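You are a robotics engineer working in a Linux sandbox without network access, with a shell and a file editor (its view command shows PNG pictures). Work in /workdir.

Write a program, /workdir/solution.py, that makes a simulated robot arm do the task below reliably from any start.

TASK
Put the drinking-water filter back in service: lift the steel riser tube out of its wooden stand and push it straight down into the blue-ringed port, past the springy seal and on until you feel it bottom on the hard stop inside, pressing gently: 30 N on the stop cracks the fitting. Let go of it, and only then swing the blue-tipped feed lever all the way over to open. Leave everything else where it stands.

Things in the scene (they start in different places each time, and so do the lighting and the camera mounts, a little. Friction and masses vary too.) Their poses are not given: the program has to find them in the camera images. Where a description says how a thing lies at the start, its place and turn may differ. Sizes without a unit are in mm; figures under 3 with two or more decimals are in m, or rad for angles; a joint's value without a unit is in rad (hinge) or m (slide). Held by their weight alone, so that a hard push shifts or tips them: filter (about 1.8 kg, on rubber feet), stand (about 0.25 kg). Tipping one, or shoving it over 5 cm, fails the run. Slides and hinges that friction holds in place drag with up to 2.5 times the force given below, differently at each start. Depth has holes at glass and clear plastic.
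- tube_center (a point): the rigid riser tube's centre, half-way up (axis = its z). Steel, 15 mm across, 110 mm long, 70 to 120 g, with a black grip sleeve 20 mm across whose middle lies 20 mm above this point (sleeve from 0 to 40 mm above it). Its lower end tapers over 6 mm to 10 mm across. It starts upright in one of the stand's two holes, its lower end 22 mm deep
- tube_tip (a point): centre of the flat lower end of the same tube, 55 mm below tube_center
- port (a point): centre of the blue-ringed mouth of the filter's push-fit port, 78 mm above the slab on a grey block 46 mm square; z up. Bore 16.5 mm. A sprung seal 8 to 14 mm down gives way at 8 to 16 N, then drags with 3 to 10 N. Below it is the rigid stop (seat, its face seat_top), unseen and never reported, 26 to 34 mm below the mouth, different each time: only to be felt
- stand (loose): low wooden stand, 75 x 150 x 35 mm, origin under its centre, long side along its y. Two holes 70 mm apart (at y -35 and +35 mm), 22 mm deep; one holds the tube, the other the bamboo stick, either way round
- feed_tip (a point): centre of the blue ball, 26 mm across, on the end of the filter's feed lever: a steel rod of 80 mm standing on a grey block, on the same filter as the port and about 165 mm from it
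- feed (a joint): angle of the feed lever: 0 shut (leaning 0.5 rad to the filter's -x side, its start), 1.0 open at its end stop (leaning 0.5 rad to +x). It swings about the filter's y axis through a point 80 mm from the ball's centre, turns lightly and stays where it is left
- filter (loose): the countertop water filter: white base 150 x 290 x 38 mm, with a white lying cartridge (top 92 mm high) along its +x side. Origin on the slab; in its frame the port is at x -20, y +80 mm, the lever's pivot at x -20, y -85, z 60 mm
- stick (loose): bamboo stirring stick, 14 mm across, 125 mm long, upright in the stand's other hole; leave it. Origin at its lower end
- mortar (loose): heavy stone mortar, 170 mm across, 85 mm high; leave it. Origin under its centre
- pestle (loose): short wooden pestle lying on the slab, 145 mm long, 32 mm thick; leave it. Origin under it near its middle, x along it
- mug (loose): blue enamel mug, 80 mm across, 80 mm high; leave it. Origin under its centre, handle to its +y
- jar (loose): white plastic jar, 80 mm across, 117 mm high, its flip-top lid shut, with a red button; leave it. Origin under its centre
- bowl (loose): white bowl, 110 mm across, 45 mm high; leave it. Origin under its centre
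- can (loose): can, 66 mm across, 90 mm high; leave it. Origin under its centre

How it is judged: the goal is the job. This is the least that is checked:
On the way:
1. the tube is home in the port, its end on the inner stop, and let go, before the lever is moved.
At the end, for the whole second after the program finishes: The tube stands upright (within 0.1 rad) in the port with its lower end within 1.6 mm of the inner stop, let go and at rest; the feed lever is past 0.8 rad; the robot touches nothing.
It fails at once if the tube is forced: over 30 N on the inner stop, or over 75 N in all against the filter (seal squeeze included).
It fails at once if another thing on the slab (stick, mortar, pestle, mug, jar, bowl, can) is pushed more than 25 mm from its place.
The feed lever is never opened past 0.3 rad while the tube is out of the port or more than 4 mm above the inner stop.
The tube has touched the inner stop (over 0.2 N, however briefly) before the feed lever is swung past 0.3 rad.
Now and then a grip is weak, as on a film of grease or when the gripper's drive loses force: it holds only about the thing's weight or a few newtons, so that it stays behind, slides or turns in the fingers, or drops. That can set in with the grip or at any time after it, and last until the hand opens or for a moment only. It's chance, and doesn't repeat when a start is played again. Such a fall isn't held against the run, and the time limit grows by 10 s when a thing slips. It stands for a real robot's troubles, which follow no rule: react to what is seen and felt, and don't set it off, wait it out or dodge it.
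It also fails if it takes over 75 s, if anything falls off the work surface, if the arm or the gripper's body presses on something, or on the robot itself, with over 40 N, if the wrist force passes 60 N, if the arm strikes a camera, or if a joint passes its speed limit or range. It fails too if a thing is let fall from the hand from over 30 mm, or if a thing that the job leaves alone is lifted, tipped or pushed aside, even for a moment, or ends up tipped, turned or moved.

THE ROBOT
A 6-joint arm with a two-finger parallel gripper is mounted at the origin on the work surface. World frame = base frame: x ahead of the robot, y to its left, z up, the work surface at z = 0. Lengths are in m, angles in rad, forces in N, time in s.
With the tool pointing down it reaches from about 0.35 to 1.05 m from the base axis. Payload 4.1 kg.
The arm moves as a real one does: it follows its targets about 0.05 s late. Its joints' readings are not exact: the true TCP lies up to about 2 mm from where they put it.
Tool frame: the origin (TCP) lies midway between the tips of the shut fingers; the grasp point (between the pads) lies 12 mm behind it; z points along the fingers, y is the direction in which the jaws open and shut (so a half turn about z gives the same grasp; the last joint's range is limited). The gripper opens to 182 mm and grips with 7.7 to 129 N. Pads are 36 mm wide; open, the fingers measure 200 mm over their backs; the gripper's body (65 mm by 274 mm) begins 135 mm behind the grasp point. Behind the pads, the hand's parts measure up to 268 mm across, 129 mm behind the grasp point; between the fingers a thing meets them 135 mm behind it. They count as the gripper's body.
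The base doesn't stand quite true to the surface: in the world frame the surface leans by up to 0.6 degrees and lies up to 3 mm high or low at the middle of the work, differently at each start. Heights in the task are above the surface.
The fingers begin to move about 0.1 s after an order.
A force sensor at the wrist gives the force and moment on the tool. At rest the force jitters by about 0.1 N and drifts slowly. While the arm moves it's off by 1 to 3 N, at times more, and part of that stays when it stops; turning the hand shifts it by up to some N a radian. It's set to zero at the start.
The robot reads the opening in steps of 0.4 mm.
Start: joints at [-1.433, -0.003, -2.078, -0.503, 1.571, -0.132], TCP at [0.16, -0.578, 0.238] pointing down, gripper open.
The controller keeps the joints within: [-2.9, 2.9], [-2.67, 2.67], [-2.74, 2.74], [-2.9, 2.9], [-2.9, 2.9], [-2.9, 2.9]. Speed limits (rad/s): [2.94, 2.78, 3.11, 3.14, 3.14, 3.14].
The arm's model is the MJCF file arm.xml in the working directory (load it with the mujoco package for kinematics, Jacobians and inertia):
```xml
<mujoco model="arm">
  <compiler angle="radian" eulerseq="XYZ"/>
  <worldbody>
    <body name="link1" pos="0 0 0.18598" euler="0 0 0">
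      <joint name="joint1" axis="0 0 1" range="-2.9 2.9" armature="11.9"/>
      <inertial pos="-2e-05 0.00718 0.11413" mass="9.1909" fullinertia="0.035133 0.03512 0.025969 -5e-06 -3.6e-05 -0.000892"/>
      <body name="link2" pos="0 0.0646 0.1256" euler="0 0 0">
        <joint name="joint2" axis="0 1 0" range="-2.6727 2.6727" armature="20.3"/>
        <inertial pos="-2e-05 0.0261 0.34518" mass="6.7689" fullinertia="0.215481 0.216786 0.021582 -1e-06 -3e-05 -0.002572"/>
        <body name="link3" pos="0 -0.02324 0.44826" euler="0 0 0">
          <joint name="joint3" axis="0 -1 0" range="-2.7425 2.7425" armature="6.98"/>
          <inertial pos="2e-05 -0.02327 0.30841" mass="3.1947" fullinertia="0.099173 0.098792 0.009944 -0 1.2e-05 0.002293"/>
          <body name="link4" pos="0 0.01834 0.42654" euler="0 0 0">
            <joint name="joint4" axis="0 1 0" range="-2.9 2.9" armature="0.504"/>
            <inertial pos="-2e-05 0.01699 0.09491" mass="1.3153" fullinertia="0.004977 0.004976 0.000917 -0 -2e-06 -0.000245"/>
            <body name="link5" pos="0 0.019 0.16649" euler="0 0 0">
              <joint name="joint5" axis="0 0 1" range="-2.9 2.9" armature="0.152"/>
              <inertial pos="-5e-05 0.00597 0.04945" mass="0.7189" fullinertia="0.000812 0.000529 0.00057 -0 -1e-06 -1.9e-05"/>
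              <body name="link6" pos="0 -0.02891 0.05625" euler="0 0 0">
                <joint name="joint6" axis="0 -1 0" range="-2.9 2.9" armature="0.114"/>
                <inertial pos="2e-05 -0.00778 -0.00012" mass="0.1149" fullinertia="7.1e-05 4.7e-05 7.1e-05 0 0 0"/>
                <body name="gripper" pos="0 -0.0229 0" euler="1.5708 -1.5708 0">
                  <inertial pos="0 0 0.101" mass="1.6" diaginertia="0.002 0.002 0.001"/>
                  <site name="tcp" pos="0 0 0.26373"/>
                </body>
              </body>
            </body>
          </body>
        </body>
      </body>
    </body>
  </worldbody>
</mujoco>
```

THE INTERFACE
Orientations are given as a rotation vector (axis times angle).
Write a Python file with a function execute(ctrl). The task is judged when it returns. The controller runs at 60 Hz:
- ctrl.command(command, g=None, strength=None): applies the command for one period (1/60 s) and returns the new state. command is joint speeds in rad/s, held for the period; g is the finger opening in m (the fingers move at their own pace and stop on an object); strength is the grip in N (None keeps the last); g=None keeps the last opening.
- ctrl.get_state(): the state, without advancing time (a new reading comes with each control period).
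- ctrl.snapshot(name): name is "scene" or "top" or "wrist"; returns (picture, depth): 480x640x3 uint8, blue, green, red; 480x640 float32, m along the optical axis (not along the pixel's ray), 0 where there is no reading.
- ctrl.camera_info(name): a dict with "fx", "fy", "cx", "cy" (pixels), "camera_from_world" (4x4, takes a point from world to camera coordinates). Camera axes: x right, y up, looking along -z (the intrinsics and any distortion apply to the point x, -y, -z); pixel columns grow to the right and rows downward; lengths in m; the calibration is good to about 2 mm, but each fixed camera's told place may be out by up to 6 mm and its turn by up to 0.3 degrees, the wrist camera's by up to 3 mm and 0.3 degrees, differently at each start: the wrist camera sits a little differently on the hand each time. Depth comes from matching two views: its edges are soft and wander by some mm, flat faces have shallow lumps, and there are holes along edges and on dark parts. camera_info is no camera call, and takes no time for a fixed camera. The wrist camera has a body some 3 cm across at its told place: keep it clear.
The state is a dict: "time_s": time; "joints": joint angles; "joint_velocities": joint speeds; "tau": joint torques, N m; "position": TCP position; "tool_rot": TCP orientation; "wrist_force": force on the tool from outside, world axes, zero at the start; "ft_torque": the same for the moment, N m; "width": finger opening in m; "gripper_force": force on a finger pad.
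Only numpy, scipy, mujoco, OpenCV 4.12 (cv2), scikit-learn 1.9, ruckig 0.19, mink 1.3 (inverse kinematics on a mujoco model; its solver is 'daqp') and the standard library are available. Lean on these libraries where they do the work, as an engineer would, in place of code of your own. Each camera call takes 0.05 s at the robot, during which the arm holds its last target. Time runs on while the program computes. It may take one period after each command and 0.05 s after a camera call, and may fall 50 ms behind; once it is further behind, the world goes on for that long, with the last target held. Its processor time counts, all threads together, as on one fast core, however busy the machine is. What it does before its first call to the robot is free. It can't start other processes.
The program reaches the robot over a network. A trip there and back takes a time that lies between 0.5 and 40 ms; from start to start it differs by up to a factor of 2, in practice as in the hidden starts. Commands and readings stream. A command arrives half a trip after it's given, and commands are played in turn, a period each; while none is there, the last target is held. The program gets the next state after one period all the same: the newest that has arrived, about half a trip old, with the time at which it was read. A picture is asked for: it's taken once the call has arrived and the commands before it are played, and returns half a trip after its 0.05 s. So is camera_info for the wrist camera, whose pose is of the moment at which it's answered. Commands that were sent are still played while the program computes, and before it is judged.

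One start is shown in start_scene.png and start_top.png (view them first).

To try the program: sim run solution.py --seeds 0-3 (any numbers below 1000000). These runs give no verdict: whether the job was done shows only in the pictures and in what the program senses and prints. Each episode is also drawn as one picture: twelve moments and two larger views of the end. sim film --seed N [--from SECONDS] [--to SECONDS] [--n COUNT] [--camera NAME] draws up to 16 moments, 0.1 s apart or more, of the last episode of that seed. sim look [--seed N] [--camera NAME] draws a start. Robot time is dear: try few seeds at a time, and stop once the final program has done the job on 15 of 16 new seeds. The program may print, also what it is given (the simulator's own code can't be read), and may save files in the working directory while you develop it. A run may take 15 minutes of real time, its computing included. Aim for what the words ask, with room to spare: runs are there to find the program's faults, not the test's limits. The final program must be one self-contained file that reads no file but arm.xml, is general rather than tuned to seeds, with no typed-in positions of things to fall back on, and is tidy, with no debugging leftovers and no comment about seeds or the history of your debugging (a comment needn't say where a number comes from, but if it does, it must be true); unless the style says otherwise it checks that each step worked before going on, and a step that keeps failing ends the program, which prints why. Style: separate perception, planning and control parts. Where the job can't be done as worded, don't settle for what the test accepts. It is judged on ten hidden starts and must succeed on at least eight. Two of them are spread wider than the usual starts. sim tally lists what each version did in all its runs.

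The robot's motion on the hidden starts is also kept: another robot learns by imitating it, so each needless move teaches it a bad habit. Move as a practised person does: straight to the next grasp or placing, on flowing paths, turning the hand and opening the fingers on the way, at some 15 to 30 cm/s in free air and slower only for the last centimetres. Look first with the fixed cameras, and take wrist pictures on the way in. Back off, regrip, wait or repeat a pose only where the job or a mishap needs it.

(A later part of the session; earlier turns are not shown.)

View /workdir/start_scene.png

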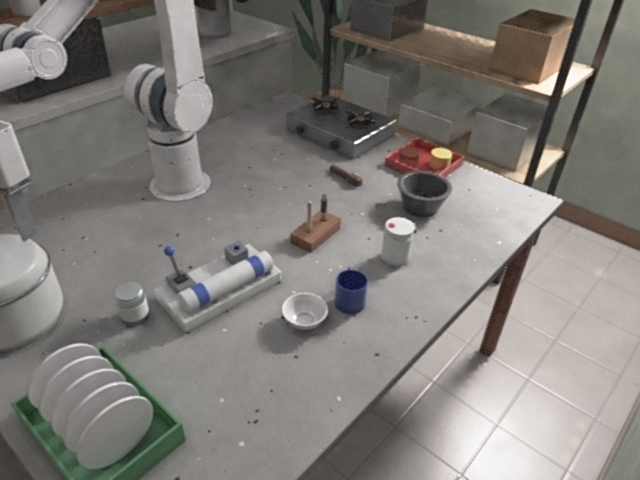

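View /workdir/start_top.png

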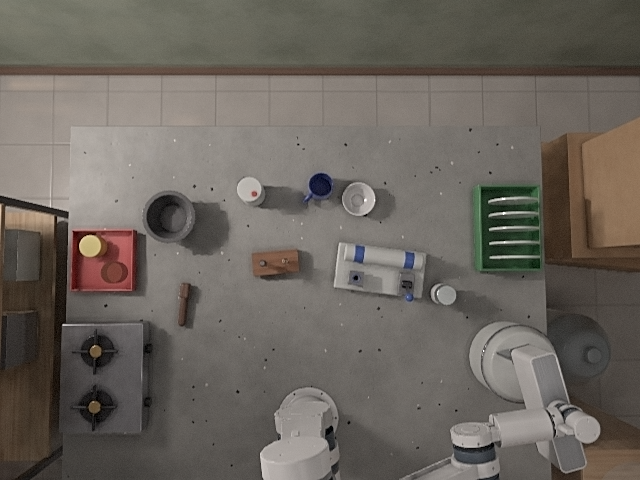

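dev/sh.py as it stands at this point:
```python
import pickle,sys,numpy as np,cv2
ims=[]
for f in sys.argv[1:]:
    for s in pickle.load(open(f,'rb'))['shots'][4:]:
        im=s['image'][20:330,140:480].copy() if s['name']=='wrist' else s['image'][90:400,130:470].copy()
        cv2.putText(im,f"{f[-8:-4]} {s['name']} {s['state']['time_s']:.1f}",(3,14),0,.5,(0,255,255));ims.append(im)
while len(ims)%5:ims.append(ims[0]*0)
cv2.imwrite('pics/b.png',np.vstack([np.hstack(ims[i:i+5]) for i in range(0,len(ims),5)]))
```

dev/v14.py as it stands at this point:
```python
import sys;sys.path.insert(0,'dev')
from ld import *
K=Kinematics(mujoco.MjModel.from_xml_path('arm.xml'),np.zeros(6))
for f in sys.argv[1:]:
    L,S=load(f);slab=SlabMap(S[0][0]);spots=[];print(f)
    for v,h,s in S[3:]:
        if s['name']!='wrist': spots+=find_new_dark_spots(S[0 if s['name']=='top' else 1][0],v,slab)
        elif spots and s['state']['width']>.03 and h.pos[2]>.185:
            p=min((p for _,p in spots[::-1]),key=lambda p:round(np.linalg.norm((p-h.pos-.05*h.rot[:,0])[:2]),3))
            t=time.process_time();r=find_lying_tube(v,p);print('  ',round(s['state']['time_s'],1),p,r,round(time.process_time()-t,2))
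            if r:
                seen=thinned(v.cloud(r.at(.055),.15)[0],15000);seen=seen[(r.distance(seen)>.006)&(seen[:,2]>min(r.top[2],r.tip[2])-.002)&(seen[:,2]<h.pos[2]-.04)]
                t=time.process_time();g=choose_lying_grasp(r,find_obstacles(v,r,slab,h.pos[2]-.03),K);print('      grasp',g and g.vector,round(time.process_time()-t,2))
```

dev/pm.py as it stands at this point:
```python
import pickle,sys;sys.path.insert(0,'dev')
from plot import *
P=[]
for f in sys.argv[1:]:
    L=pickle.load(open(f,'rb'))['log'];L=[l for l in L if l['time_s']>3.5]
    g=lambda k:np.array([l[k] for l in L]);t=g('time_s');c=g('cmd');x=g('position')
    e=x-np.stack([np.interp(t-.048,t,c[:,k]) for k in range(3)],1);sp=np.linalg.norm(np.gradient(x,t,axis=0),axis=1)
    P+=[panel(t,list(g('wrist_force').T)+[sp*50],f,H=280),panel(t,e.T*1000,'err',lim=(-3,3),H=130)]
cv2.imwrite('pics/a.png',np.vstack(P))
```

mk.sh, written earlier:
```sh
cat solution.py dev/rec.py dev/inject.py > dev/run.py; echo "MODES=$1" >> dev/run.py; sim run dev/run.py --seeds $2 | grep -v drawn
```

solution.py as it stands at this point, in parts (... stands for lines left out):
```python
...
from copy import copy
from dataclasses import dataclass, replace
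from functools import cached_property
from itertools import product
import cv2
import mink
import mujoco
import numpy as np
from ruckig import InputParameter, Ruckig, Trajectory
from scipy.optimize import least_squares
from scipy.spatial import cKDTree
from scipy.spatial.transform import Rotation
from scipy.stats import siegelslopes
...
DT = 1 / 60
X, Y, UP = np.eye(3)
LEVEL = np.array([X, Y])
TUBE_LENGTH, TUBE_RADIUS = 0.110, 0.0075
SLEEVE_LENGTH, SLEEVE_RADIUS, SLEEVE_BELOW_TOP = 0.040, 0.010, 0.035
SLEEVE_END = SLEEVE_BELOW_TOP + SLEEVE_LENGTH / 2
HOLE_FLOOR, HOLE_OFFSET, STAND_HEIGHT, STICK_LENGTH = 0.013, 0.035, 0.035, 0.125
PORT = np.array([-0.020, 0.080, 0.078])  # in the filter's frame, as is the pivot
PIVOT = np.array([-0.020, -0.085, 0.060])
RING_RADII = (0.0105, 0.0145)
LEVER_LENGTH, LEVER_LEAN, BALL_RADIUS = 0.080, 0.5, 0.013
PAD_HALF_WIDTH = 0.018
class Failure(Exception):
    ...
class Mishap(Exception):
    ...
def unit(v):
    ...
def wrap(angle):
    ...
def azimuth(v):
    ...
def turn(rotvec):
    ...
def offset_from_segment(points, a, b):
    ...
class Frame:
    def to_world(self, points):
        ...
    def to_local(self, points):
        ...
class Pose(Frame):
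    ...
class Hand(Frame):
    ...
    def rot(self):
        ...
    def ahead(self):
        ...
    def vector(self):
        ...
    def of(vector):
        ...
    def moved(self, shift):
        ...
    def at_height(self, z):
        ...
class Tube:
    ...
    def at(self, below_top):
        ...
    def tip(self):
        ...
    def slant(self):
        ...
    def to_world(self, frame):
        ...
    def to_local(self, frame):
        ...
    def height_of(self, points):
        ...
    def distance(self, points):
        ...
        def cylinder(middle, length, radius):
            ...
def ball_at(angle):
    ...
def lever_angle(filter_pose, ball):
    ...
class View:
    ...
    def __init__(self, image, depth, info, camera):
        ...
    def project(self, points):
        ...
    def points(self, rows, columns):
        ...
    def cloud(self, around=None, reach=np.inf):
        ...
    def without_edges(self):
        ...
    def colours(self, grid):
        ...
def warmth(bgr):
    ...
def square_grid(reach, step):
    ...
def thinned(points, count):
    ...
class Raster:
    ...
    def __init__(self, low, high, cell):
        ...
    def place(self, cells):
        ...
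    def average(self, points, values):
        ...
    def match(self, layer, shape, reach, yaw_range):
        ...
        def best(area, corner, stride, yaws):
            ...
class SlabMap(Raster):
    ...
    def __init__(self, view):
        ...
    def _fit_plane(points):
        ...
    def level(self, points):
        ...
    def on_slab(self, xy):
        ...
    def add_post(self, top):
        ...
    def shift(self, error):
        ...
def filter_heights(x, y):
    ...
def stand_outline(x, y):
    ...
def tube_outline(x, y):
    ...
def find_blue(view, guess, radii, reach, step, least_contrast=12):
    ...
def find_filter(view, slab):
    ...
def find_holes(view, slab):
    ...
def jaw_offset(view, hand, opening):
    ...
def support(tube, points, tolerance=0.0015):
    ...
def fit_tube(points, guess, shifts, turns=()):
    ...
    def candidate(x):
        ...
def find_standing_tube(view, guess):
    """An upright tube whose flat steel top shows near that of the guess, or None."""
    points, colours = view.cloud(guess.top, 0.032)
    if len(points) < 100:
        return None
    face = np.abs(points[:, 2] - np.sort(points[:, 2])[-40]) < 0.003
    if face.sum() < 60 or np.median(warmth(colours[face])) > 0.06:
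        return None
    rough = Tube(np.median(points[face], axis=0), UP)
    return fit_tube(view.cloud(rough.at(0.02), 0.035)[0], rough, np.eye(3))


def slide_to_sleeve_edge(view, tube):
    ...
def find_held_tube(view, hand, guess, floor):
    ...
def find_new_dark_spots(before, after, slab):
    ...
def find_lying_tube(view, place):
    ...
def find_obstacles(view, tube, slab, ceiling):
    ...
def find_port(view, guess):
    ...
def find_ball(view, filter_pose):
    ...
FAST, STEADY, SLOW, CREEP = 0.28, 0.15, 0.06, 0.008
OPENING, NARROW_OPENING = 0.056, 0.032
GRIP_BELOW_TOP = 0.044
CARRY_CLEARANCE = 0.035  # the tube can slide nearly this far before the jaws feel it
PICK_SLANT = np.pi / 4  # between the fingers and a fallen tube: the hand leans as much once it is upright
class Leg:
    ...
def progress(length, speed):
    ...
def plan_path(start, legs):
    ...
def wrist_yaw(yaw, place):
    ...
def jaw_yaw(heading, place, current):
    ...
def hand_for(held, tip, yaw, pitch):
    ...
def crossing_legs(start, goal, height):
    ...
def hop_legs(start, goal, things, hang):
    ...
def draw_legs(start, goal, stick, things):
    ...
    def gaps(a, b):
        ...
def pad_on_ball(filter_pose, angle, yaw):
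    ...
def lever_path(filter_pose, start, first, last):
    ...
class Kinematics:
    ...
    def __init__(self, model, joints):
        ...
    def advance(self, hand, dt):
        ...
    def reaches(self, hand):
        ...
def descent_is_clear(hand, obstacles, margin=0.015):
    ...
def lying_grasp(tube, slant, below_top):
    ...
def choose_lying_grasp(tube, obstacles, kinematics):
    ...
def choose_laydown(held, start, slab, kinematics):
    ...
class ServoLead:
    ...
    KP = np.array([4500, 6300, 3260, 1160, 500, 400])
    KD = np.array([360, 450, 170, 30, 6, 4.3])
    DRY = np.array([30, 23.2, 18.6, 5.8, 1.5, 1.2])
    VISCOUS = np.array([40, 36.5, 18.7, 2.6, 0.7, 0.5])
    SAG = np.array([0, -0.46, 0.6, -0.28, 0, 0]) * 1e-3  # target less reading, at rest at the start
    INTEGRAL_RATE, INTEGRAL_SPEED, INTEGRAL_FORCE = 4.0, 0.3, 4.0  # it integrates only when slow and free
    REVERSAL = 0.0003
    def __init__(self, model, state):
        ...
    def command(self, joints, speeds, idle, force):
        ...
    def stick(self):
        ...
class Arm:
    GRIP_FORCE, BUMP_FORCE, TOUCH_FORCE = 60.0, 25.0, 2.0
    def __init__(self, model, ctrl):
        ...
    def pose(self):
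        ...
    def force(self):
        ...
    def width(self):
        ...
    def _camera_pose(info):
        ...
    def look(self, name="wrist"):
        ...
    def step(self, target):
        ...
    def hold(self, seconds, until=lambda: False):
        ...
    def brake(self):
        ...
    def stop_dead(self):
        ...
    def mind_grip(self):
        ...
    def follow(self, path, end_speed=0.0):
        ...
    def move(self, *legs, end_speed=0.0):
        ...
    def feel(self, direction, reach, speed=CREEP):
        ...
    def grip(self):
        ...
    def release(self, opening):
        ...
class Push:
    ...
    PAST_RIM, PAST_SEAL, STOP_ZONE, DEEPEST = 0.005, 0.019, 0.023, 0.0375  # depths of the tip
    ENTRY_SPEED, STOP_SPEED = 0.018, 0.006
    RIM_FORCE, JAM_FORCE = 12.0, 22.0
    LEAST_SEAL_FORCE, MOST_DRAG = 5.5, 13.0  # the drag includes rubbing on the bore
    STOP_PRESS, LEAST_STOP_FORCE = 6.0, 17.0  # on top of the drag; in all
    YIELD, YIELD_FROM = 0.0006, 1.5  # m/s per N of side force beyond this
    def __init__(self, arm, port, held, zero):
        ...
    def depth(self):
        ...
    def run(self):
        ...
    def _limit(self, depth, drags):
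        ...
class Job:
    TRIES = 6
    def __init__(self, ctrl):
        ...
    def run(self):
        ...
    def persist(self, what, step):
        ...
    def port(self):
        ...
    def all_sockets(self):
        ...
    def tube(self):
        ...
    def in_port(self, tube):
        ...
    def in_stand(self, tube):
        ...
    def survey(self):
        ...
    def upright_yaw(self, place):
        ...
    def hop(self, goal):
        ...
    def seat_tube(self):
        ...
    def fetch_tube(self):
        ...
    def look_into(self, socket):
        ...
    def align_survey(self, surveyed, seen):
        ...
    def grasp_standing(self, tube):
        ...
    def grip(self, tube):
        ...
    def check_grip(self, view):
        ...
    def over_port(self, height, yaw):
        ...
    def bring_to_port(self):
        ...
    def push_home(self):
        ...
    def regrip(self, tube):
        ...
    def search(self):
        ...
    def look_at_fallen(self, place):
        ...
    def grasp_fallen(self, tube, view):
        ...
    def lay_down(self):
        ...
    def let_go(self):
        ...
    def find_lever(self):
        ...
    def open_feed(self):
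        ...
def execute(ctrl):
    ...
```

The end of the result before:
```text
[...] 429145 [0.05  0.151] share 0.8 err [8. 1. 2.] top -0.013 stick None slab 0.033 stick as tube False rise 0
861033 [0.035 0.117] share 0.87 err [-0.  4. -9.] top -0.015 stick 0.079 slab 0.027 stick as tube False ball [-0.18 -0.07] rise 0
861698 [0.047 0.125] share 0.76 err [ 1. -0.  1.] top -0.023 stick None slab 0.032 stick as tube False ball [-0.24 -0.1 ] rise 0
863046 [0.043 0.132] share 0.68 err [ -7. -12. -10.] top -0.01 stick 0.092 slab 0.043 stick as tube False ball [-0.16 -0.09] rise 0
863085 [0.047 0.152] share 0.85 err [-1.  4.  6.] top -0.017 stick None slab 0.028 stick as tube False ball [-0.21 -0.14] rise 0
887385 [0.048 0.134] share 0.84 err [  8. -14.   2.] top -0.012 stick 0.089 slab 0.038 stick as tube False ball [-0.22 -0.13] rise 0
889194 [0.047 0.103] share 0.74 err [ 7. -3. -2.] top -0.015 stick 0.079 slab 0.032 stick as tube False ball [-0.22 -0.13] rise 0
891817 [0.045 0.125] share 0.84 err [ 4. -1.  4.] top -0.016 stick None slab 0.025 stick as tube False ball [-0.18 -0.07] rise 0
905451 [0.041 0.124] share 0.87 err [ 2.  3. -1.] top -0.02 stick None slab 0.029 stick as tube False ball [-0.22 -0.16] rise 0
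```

```bash
cd /workdir; python - <<'E'
exec(open('dev/ed.py').read())
rep("np.median(warmth(colours[face])) > 0.06","np.median(warmth(colours[face])) > 0.04")
rep("view.cloud(guess.top, 0.032)","view.cloud(guess.top, 0.035)")
save()
E
sh dev/mk.sh "[('near',.09,14,.03)]" 10-11; sh dev/mk.sh "[('lift',-1,44,.0204)]" 12
```

```bash
cd /workdir; wc -l solution.py; awk 'length>120{print FILENAME": "FNR": "length}' solution.py; sed -n '/^# -* Control/,$p' solution.py
```

```text
seed 10: ran (41.09 s, 0.47 s of it while the program computed)
  peaks (forces smoothed over 0.04 s; joint_speed as a share of its limit): {'wrist_N': 20.22, 'joint_speed': 0.64}
  printed:
    inject ('near', 0.09, 14, 0.03) 6.0
    6.7 s: the tube slipped in the fingers
    lying [ 0.688 -0.002  0.049] [ 0.99 -0.13 -0.  ] grasp [ 0.601  0.009  0.039 -0.132  0.   ]
    lying [0.422 0.248 0.013] [ 0.69 -0.72  0.  ] grasp [ 0.387  0.284  0.016  2.337 -0.784]
    34.2 s: the tube is on the stop, 31.9 mm deep
    39.6 s: the feed is open, the lever at 1.00 rad
    saved /workdir/data/r221051704.pkl
seed 11: ran (66.72 s, 0.33 s of it while the program computed)
  peaks (forces smoothed over 0.04 s; joint_speed as a share of its limit): {'wrist_N': 2.19, 'joint_speed': 0.28}
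  printed:
    inject ('near', 0.09, 14, 0.03) 8.19
    8.9 s: the tube slipped in the fingers
    18.5 s: the tube is nowhere to be seen
    31.1 s: the tube is nowhere to be seen
    41.9 s: the tube is nowhere to be seen
    54.5 s: the tube is nowhere to be seen
    65.2 s: the tube is nowhere to be seen
    Stopped: could not seat the tube in 6 tries
    saved /workdir/data/r221077508.pkl
2 run
seed 12: ran (20.58 s, 0.16 s of it while the program computed)
  peaks (forces smoothed over 0.04 s; joint_speed as a share of its limit): {'wrist_N': 21.67, 'joint_speed': 0.26}
  printed:
    inject ('lift', -1, 44, 0.0204) 5.21
    6.5 s: the tube slipped in the fingers
    14.9 s: the tube is on the stop, 34.0 mm deep
    19.2 s: the feed is open, the lever at 1.00 rad
    saved /workdir/data/r221110475.pkl
1 run
```

```text
1183 solution.py
solution.py: 677: 124
# ----------------------------------------------------------------------------------- Control

class ServoLead:
    """Leads the joints' targets by what friction and inertia would make them lag.

    Without it a joint that reverses stands still for some 10 mrad. The constants model the arm's
    own PID servo and its joints; those of all but the fifth joint are fitted to logged torques.
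    """
    KP = np.array([4500, 6300, 3260, 1160, 500, 400])
    KD = np.array([360, 450, 170, 30, 6, 4.3])
    DRY = np.array([30, 23.2, 18.6, 5.8, 1.5, 1.2])
    VISCOUS = np.array([40, 36.5, 18.7, 2.6, 0.7, 0.5])
    SAG = np.array([0, -0.46, 0.6, -0.28, 0, 0]) * 1e-3  # target less reading, at rest at the start
    INTEGRAL_RATE, INTEGRAL_SPEED, INTEGRAL_FORCE = 4.0, 0.3, 4.0  # it integrates only when slow and free
    REVERSAL = 0.0003

    def __init__(self, model, state):
        self.model, self.data = model, mujoco.MjData(model)
        self.data.qpos = state["joints"]
        mujoco.mj_forward(model, self.data)
        self.integral = state["tau"] - self.data.qfrc_bias
        self.sliding = np.clip(self.integral / self.DRY, -1, 1)
        self.lead, self.speeds = np.zeros(6), np.zeros(6)

    def command(self, joints, speeds, idle, force):
        self.sliding = np.clip(self.sliding + speeds * DT / self.REVERSAL, -1, 1)
        self.data.qpos, inertial = joints, np.zeros(6)
        mujoco.mj_forward(self.model, self.data)
        mujoco.mj_mulM(self.model, self.data, inertial, np.clip((speeds - self.speeds) / DT, -3, 3))
        torque = self.DRY * self.sliding + self.VISCOUS * speeds + inertial
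        extra = (torque - self.integral - self.KP * self.lead) / (self.KD + self.KP * DT)
        self.lead, self.speeds = self.lead + extra * DT, speeds
        if np.abs(speeds + extra).max() < self.INTEGRAL_SPEED and np.linalg.norm(force) < self.INTEGRAL_FORCE:
            self.integral += self.INTEGRAL_RATE * self.KP * self.lead * (DT + min(idle, 0.2))
        return speeds + extra

    def stick(self):
        """Stop paying for friction, which then holds the joints where they are."""
        self.sliding[:], self.speeds = 0, np.zeros(6)


class Arm:
    GRIP_FORCE, BUMP_FORCE, TOUCH_FORCE = 60.0, 25.0, 2.0

    def __init__(self, model, ctrl):
        self.ctrl, self.state = ctrl, ctrl.get_state()
        self.servo = ServoLead(model, self.state)
        self.kinematics = Kinematics(model, self.state["joints"] + ServoLead.SAG)
        self.target = Hand(self.pose.pos, azimuth(self.pose.rot[:, 0]))
        self.velocity, self.last_step = np.zeros(5), self.state["time_s"]
        self.opening = self.grip_width = self.width
        self.wrist_info = ctrl.camera_info("wrist")
        told = self._camera_pose(self.wrist_info)
        self.mount = Pose(self.pose.to_local(told.pos), self.pose.rot.T @ told.rot)

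    @property
    def pose(self):
        return Pose(np.array(self.state["position"]), Rotation.from_rotvec(self.state["tool_rot"]).as_matrix())

    @property
    def force(self):
        return np.array(self.state["wrist_force"])

    @property
    def width(self):
        return self.state["width"]

    @staticmethod
    def _camera_pose(info):
        matrix = np.linalg.inv(info["camera_from_world"])
        return Pose(matrix[:3, 3], matrix[:3, :3])

    def look(self, name="wrist"):
        image, depth = self.ctrl.snapshot(name)
        self.state = self.ctrl.get_state()
        if name != "wrist":
            info = self.ctrl.camera_info(name)
            return View(image, depth, info, self._camera_pose(info))
        hand = self.pose
        return View(image, depth, self.wrist_info, Pose(hand.to_world(self.mount.pos), hand.rot @ self.mount.rot))

    def step(self, target):
        self.velocity, self.target = (target.vector - self.target.vector) / DT, target
        speeds = self.kinematics.advance(target, DT)
        idle = self.ctrl.get_state()["time_s"] - self.last_step
        command = self.servo.command(self.kinematics.config.q, speeds, idle, self.force)
        self.state = self.ctrl.command(command, self.opening, self.GRIP_FORCE)
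        self.last_step = self.state["time_s"]

    def hold(self, seconds, until=lambda: False):
        for _ in range(round(seconds / DT)):
            if until():
                break
            self.step(self.target)

    def brake(self):
        velocity = self.velocity
        for share in np.linspace(1, 0, 3 + round(np.linalg.norm(velocity[:3]) / 1.2 / DT))[1:]:
            self.step(Hand.of(self.target.vector + share * velocity * DT))

    def stop_dead(self):
        self.servo.stick()
        self.hold(4 * DT)

    def mind_grip(self):
        """Halt if the jaws have closed further since they took hold."""
        if self.opening == 0 and self.width < self.grip_width - 0.0025:
            self.brake()
            self.hold(0.2)
            self.grip_width = self.width
            raise Mishap("the tube slipped in the fingers")

    def follow(self, path, end_speed=0.0):
        """Track a path until it has slowed to end_speed. A bump or a slip in the jaws breaks it off."""
        speeds = np.linalg.norm(np.diff(path, axis=0, prepend=[self.target.vector])[:, :3], axis=1) / DT
        count = np.flatnonzero(speeds >= min(end_speed, speeds.max()))[-1] + 1
        force = np.linalg.norm(self.force)
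        for vector in path[:count]:
            self.step(Hand.of(vector))
            if np.linalg.norm(self.force) > force + self.BUMP_FORCE:
                self.stop_dead()
                raise Mishap("the hand bumped into something")
            self.mind_grip()

    def move(self, *legs, end_speed=0.0):
        self.follow(plan_path(self.target, legs), end_speed)

    def feel(self, direction, reach, speed=CREEP):
        """Creep on until the resistance rises, and tell whether it did."""
        resistance, touched = [], False
        while not touched and len(resistance) * speed * DT < reach:
            self.step(self.target.moved(direction * speed * DT))
            resistance.append(-self.force @ direction)
            touched = min(resistance[-2:]) > np.median(resistance) + self.TOUCH_FORCE
        self.stop_dead()
        return touched

    def grip(self):
        self.opening = 0.0
        self.hold(0.15)
        self.hold(0.8, lambda: self.state["gripper_force"] > 0.8 * self.GRIP_FORCE)
        self.hold(3 * DT)
        self.grip_width = self.width

    def release(self, opening):
        clear = min(opening - 0.002, self.width + 0.012)
        self.opening = opening
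        self.hold(0.8, lambda: self.width > clear)
        if self.width <= clear:
            raise Failure("the fingers do not open")


class Push:
    """The straight push into the port, yielding sideways, until something firm is felt."""
    PAST_RIM, PAST_SEAL, STOP_ZONE, DEEPEST = 0.005, 0.019, 0.023, 0.0375  # depths of the tip
    ENTRY_SPEED, STOP_SPEED = 0.018, 0.006
    RIM_FORCE, JAM_FORCE = 12.0, 22.0
    LEAST_SEAL_FORCE, MOST_DRAG = 5.5, 13.0  # the drag includes rubbing on the bore
    STOP_PRESS, LEAST_STOP_FORCE = 6.0, 17.0  # on top of the drag; in all
    YIELD, YIELD_FROM = 0.0006, 1.5  # m/s per N of side force beyond this

    def __init__(self, arm, port, held, zero):
        self.arm, self.port, self.held, self.zero = arm, port, held, zero

    @property
    def depth(self):
        return (self.port - self.arm.pose.to_world(self.held.tip))[2]

    def run(self):
        """Whether the push ended against resistance, rather than by going further than it could."""
        speed, drags, peak = max(0.0, -self.arm.velocity[2]), [], 0.0
        seal_ahead, firm = self.depth < self.PAST_RIM, False
        for _ in range(round(8 / DT)):
            depth, force = self.depth, self.arm.force - self.zero
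            peak = max(peak, force[2])
            if self.PAST_SEAL < depth < self.STOP_ZONE:
                drags.append(force[2])
            firm = force[2] > self._limit(depth, drags)
            if firm or depth > self.DEEPEST or (seal_ahead and depth > self.STOP_ZONE and peak < self.LEAST_SEAL_FORCE):
                break
            wanted = np.interp(depth, [self.PAST_SEAL, self.STOP_ZONE], [self.ENTRY_SPEED, self.STOP_SPEED])
            wanted = min(wanted, np.interp(force[2], [12, self.JAM_FORCE], [self.ENTRY_SPEED, 0.003]))
            speed += 0.3 * (wanted - speed)
            side = force * [1, 1, 0]
            give = self.YIELD * side * (1 - self.YIELD_FROM / max(np.linalg.norm(side), self.YIELD_FROM))
            self.arm.step(self.arm.target.moved((give - speed * UP) * DT))
            self.arm.mind_grip()
        self.arm.stop_dead()
        return firm

    def _limit(self, depth, drags):
        if depth < self.PAST_RIM:
            return self.RIM_FORCE
        if depth < self.STOP_ZONE:
            return self.JAM_FORCE
        drag = np.median(drags) if len(drags) > 5 else self.MOST_DRAG
        return np.clip(drag + self.STOP_PRESS, self.LEAST_STOP_FORCE, self.JAM_FORCE)


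# --------------------------------------------------------------------------------------- Job

class Job:
    TRIES = 6

    def __init__(self, ctrl):
        model = mujoco.MjModel.from_xml_path("arm.xml")
        self.planner = Kinematics(model, model.qpos0)
        self.arm = Arm(model, ctrl)
        self.held = None  # the tube in the tool frame
        self.zero = np.zeros(3)  # the force reading when nothing is touched

    def run(self):
        self.survey()
        self.persist("seat the tube", self.seat_tube)
        self.let_go()
        self.persist("open the feed", self.open_feed)

    def persist(self, what, step):
        for _ in range(self.TRIES):
            try:
                return step()
            except Mishap as mishap:
                print(f"{self.arm.state['time_s']:.1f} s: {mishap}")
        raise Failure(f"could not {what} in {self.TRIES} tries")

    @property
    def port(self):
        return self.filter.to_world(PORT)

    @property
    def all_sockets(self):
        """Where the tip of a tube that has stayed upright can be."""
        return [self.hole, self.port - 0.012 * UP]

    @property
    def tube(self):
        return self.held.to_world(self.arm.pose)

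    def in_port(self, tube):
        offset = self.port - tube.tip
        return offset[2] > Push.PAST_RIM and np.linalg.norm(offset[:2]) < 0.012

    def in_stand(self, tube):
        return np.linalg.norm(tube.tip - self.hole) < 0.012

    def survey(self):
        arm = self.arm
        self.first_views = {name: arm.look(name) for name in ("top", "scene")}
        arm.mount.pos[1] -= jaw_offset(arm.look(), arm.pose, arm.width)
        top = self.first_views["top"]
        self.slab = SlabMap(top)
        self.filter = find_filter(top, self.slab)
        self.hole, self.stick = find_holes(top, self.slab)
        self.sockets = [self.hole, self.stick]  # where to look for the tube standing upright
        self.lost_at, self.aligned = self.hole, False

    def upright_yaw(self, place):
        """Jaws along the lever's swing, so that the hand need not turn again after the grasp."""
        return jaw_yaw(azimuth(self.filter.rot[:, 1]), place, self.arm.target.yaw)

    def hop(self, goal):
        hang = 0.0 if self.held is None else np.linalg.norm(self.held.tip)
        self.arm.move(*hop_legs(self.arm.target, goal, self.slab.things, hang))

    def seat_tube(self):
        arm = self.arm
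        if self.held is not None and arm.width < TUBE_RADIUS:
            self.held, self.lost_at = None, arm.pose.pos
            self.sockets = [s for s in self.all_sockets if np.linalg.norm((s - self.lost_at)[:2]) < 0.06]
        if self.held is None:
            self.fetch_tube()
        else:
            self.check_grip(arm.look())
            if self.in_stand(self.tube):
                self.regrip(Tube(self.hole + TUBE_LENGTH * UP, UP))
        if not -0.5 < self.held.slant < PICK_SLANT + 0.35:
            self.lay_down()
            self.grasp_fallen(*(self.look_at_fallen(self.lost_at) or self.search()))
            if not 0 < self.held.slant < PICK_SLANT + 0.35:
                raise Mishap("the tube cannot be righted from this grasp")
        if not self.in_port(self.tube):
            self.bring_to_port()
        self.push_home()

    def fetch_tube(self):
        self.arm.opening = OPENING
        while self.sockets:
            tube = self.look_into(self.sockets.pop(0))
            if tube is not None:
                self.sockets = [tube.tip]
                return self.grasp_standing(tube)
        return self.grasp_fallen(*self.search())

    def look_into(self, socket):
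        arm, guess = self.arm, Tube(socket + TUBE_LENGTH * UP, UP)
        hover = Hand(guess.top + 0.04 * UP, self.upright_yaw(socket))
        if np.linalg.norm(hover.pos - arm.target.pos) > 0.3:
            arm.move(*crossing_legs(arm.target, hover, max(arm.target.pos[2], hover.pos[2])))
        else:
            arm.move(Leg(arm.target.at_height(max(arm.target.pos[2], hover.pos[2])), blend=0.01), Leg(hover))
        arm.hold(0.5, lambda: arm.width > NARROW_OPENING)
        tube = find_standing_tube(arm.look(), guess)
        if tube is not None and not self.aligned:
            self.align_survey(socket, tube.tip)
        return tube

    def align_survey(self, surveyed, seen):
        """Carry the top camera's error at the tube over to all else that it found."""
        stick = self.stick if surveyed is self.hole else self.hole
        error = seen - surveyed
        self.hole, self.stick, self.aligned = seen, stick + error, True
        self.filter.pos += error
        self.slab.shift(error)
        self.slab.add_post(self.stick + STICK_LENGTH * UP)
        self.slab.add_post(self.filter.to_world(ball_at(0)) + BALL_RADIUS * UP)

    def grasp_standing(self, tube):
        arm = self.arm
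        arm.move(Leg(replace(arm.target, pos=tube.top + 0.005 * UP), STEADY, 0.03),
                 Leg(replace(arm.target, pos=tube.at(GRIP_BELOW_TOP)), STEADY))
        self.grip(tube)

    def grip(self, tube):
        arm = self.arm
        arm.grip()
        if not 1.6 * TUBE_RADIUS < arm.width < 2.4 * SLEEVE_RADIUS:
            arm.release(OPENING)
            raise Mishap("the fingers did not close on the tube")
        self.held = tube.to_local(arm.pose)

    def check_grip(self, view):
        """Measure the tube in the hand afresh, and tell how far it has slid."""
        self.arm.mind_grip()
        hand = self.arm.pose
        floor = self.port[2] if np.linalg.norm((self.port - hand.pos)[:2]) < 0.07 else self.slab.level(hand.pos)
        seen = find_held_tube(view, hand, self.held, floor + 0.005)
        if seen is None:
            raise Mishap("the tube cannot be made out in the hand")
        slid, self.held = abs((seen.top - self.held.top) @ seen.axis), seen
        return slid

    def over_port(self, height, yaw):
        """The hand that holds the tube upright with its tip at a height over the mouth."""
        pitch = self.arm.target.pitch
        return hand_for(self.held, self.port + height * UP, yaw,
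                        pitch if abs(pitch - self.held.slant) < 0.025 else self.held.slant)

    def bring_to_port(self):
        arm, bearing = self.arm, azimuth(self.port)
        if self.held.slant > 0.3:
            yaw = bearing + np.copysign(1.3, arm.target.yaw - bearing)
        else:
            yaw = self.upright_yaw(self.port)
        lookout = self.over_port(CARRY_CLEARANCE, yaw)
        lookout = lookout.moved(-0.035 * lookout.ahead)
        if self.in_stand(self.tube):
            arm.move(*draw_legs(arm.target, lookout, self.stick, self.slab.things))
        else:
            self.hop(lookout)
        view = arm.look()
        self.zero = arm.force
        self.check_grip(view)
        if abs(self.held.slant - arm.target.pitch) > 0.3:
            raise Mishap("the tube has turned in the fingers")
        port = find_port(view, self.port)
        if port is None:
            raise Mishap("the port cannot be made out")
        self.filter.pos += port - self.port
        arm.move(Leg(self.over_port(0.018, yaw), 0.1, 0.016), Leg(self.over_port(0.002, yaw), 0.04),
                 end_speed=Push.ENTRY_SPEED)

    def push_home(self):
        arm = self.arm
        height = (self.tube.tip - self.port)[2]
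        if self.in_port(self.tube) and abs(self.held.slant - arm.target.pitch) > 0.025:
            arm.move(Leg(self.over_port(height, arm.target.yaw), 0.03))
        firm = Push(arm, self.port, self.held, self.zero).run()
        slipped = self.check_grip(arm.look()) > 0.003
        depth = (self.port - self.tube.tip)[2]
        if firm and not slipped and depth > Push.STOP_ZONE:
            print(f"{arm.state['time_s']:.1f} s: the tube is on the stop, {1000 * depth:.1f} mm deep")
            return
        if (slipped or not firm) and self.in_port(self.tube):
            self.regrip(self.tube)
            raise Mishap(f"the fingers slid down the tube with it {1000 * depth:.0f} mm deep")
        arm.move(Leg(arm.target.moved((max(depth, 0) + 0.01) * UP), 0.04))
        raise Mishap(f"the tube caught {1000 * depth:.0f} mm deep")

    def regrip(self, tube):
        """Take the tube afresh by its sleeve where it stands."""
        arm = self.arm
        arm.release(2 * SLEEVE_RADIUS + 0.008)
        arm.move(Leg(replace(arm.target, pos=tube.at(GRIP_BELOW_TOP)), STEADY))
        self.held, self.sockets, self.zero = None, [tube.tip], arm.force
        self.grip(tube)

    def search(self):
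        """A fallen tube and a wrist picture of it. The fixed cameras say where to look."""
        arm, tried = self.arm, []
        arm.hold(0.6)  # a tube that has just fallen is still bouncing
        for aside in (0.0, -0.45, 0.45):
            if aside:  # the arm may be hiding it
                pos = turn(aside * UP) @ self.lost_at
                self.hop(Hand(pos, self.upright_yaw(pos)).at_height(0.28))
            spots = [spot for name, before in self.first_views.items()
                     for spot in find_new_dark_spots(before, arm.look(name), self.slab)
                     if 0.25 < np.linalg.norm(spot[1][:2]) < 1.0 and np.linalg.norm(spot[1] - self.lost_at) < 0.5
                     and all(np.linalg.norm(spot[1] - other) > 0.02 for other in tried)]
            if spots:
                tried.append(min(spots, key=lambda spot: spot[0] + 0.5 * np.linalg.norm(spot[1] - self.lost_at))[1])
                found = self.look_at_fallen(tried[-1])
                if found:
                    return found
        self.sockets = self.all_sockets
        raise Mishap("the tube is nowhere to be seen")

    def look_at_fallen(self, place):
        arm = self.arm
        hover = Hand(place, arm.target.yaw).at_height(0.19)
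        hover = hover.moved(-0.07 * hover.ahead)
        hover.pos[:2] *= max(1.0, 0.38 / np.linalg.norm(hover.pos[:2]))
        self.hop(hover)
        view = arm.look()
        tube = find_lying_tube(view, place)
        return tube and (tube, view)

    def grasp_fallen(self, tube, view):
        arm = self.arm
        obstacles = find_obstacles(view, tube, self.slab, ceiling=arm.pose.pos[2] - 0.03)
        hand = choose_lying_grasp(tube, obstacles, self.planner)
        if hand is None:
            raise Failure("the tube has fallen where the hand cannot get at it")
        arm.opening = NARROW_OPENING
        above = hand.at_height(max(0.16, hand.pos[2] + 0.08))
        arm.move(Leg(replace(above, pitch=0.0), blend=0.15), Leg(above, blend=0.02),
                 Leg(hand.moved(0.007 * UP), STEADY), end_speed=CREEP)
        if arm.feel(-UP, 0.006, CREEP / 2):
            arm.move(Leg(arm.target.moved(0.001 * UP), SLOW))
        self.grip(tube)

    def lay_down(self):
        """Put the tube on the slab where it can be taken at the right slant."""
        arm = self.arm
        hand = choose_laydown(self.held, arm.target, self.slab, self.planner)
        if hand is None:
            raise Failure("there is no room to lay the tube down for a better grasp")
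        self.hop(hand.moved(0.009 * UP))
        arm.feel(-UP, 0.02, 0.6 * CREEP)
        self.lost_at, self.held, self.sockets = self.tube.at(SLEEVE_BELOW_TOP), None, []
        arm.release(NARROW_OPENING)

    def let_go(self):
        arm = self.arm
        arm.release(OPENING)
        self.held = None
        beside = pad_on_ball(self.filter, -0.13, self.upright_yaw(self.filter.to_world(PIVOT)))
        if abs(arm.target.pitch) < 0.2 and abs(beside.yaw - arm.target.yaw) < 0.2:
            arm.move(Leg(beside))
        else:
            out = arm.target.moved(-0.07 * arm.target.rot[:, 2])
            arm.move(Leg(out, STEADY, 0.02), Leg(beside.at_height(out.pos[2] + 0.02), blend=0.02), Leg(beside, STEADY))

    def find_lever(self):
        ball = find_ball(self.arm.look(), self.filter)
        if ball is None:
            raise Mishap("the lever's ball cannot be made out")
        return ball, lever_angle(self.filter, ball)

    def open_feed(self):
        arm = self.arm
        ball, angle = self.find_lever()
        angle = 0.0 if angle < 0.15 else angle
        self.filter.pos += ball - self.filter.to_world(ball_at(angle))
        if arm.target.pos[2] > ball[2]:
            beside = pad_on_ball(self.filter, angle - 0.13, arm.target.yaw)
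            arm.move(Leg(beside.at_height(arm.target.pos[2]), STEADY, 0.005), Leg(beside, STEADY))
        arm.follow(lever_path(self.filter, arm.target, min(angle, 0.95) - 0.13, 0.95), CREEP)
        arm.feel(unit(arm.velocity[:3]), 0.010)
        back = arm.target.moved(-0.008 * self.filter.rot[:, 0])
        arm.move(Leg(back, 0.1, 0.006), Leg(back.moved(0.045 * UP), STEADY))
        _, angle = self.find_lever()
        if angle < 0.93:
            raise Mishap(f"the lever stopped short, at {angle:.2f} rad")
        print(f"{arm.state['time_s']:.1f} s: the feed is open, the lever at {angle:.2f} rad")


def execute(ctrl):
    try:
        Job(ctrl).run()
    except (Failure, Mishap) as reason:
        print(f"Stopped: {reason}")
```

```bash
cd /workdir; python dev/sh.py data/r221077508.pkl; OMP_NUM_THREADS=1 python dev/v14.py data/r221077508.pkl; python dev/pm.py data/r221051704.pkl data/r221110475.pkl
```

View /workdir/pics/b.png

```text
data/r221077508.pkl
   11.8 [ 0.5838 -0.1662  0.0388] None 0.06
   16.4 [ 0.5838 -0.1662  0.0388] None 0.05
   22.6 [ 0.5749 -0.1889  0.0386] Tube(top=array([ 0.615 , -0.0917,  0.0371]), axis=array([ 0.3501,  0.9307, -0.1061])) 0.06
      grasp [ 0.5975 -0.1382  0.0464 -1.9306 -0.8917] 0.03
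   24.4 [ 0.5838 -0.1662  0.0388] None 0.05
   29.1 [ 0.5831 -0.168   0.0388] None 0.05
```

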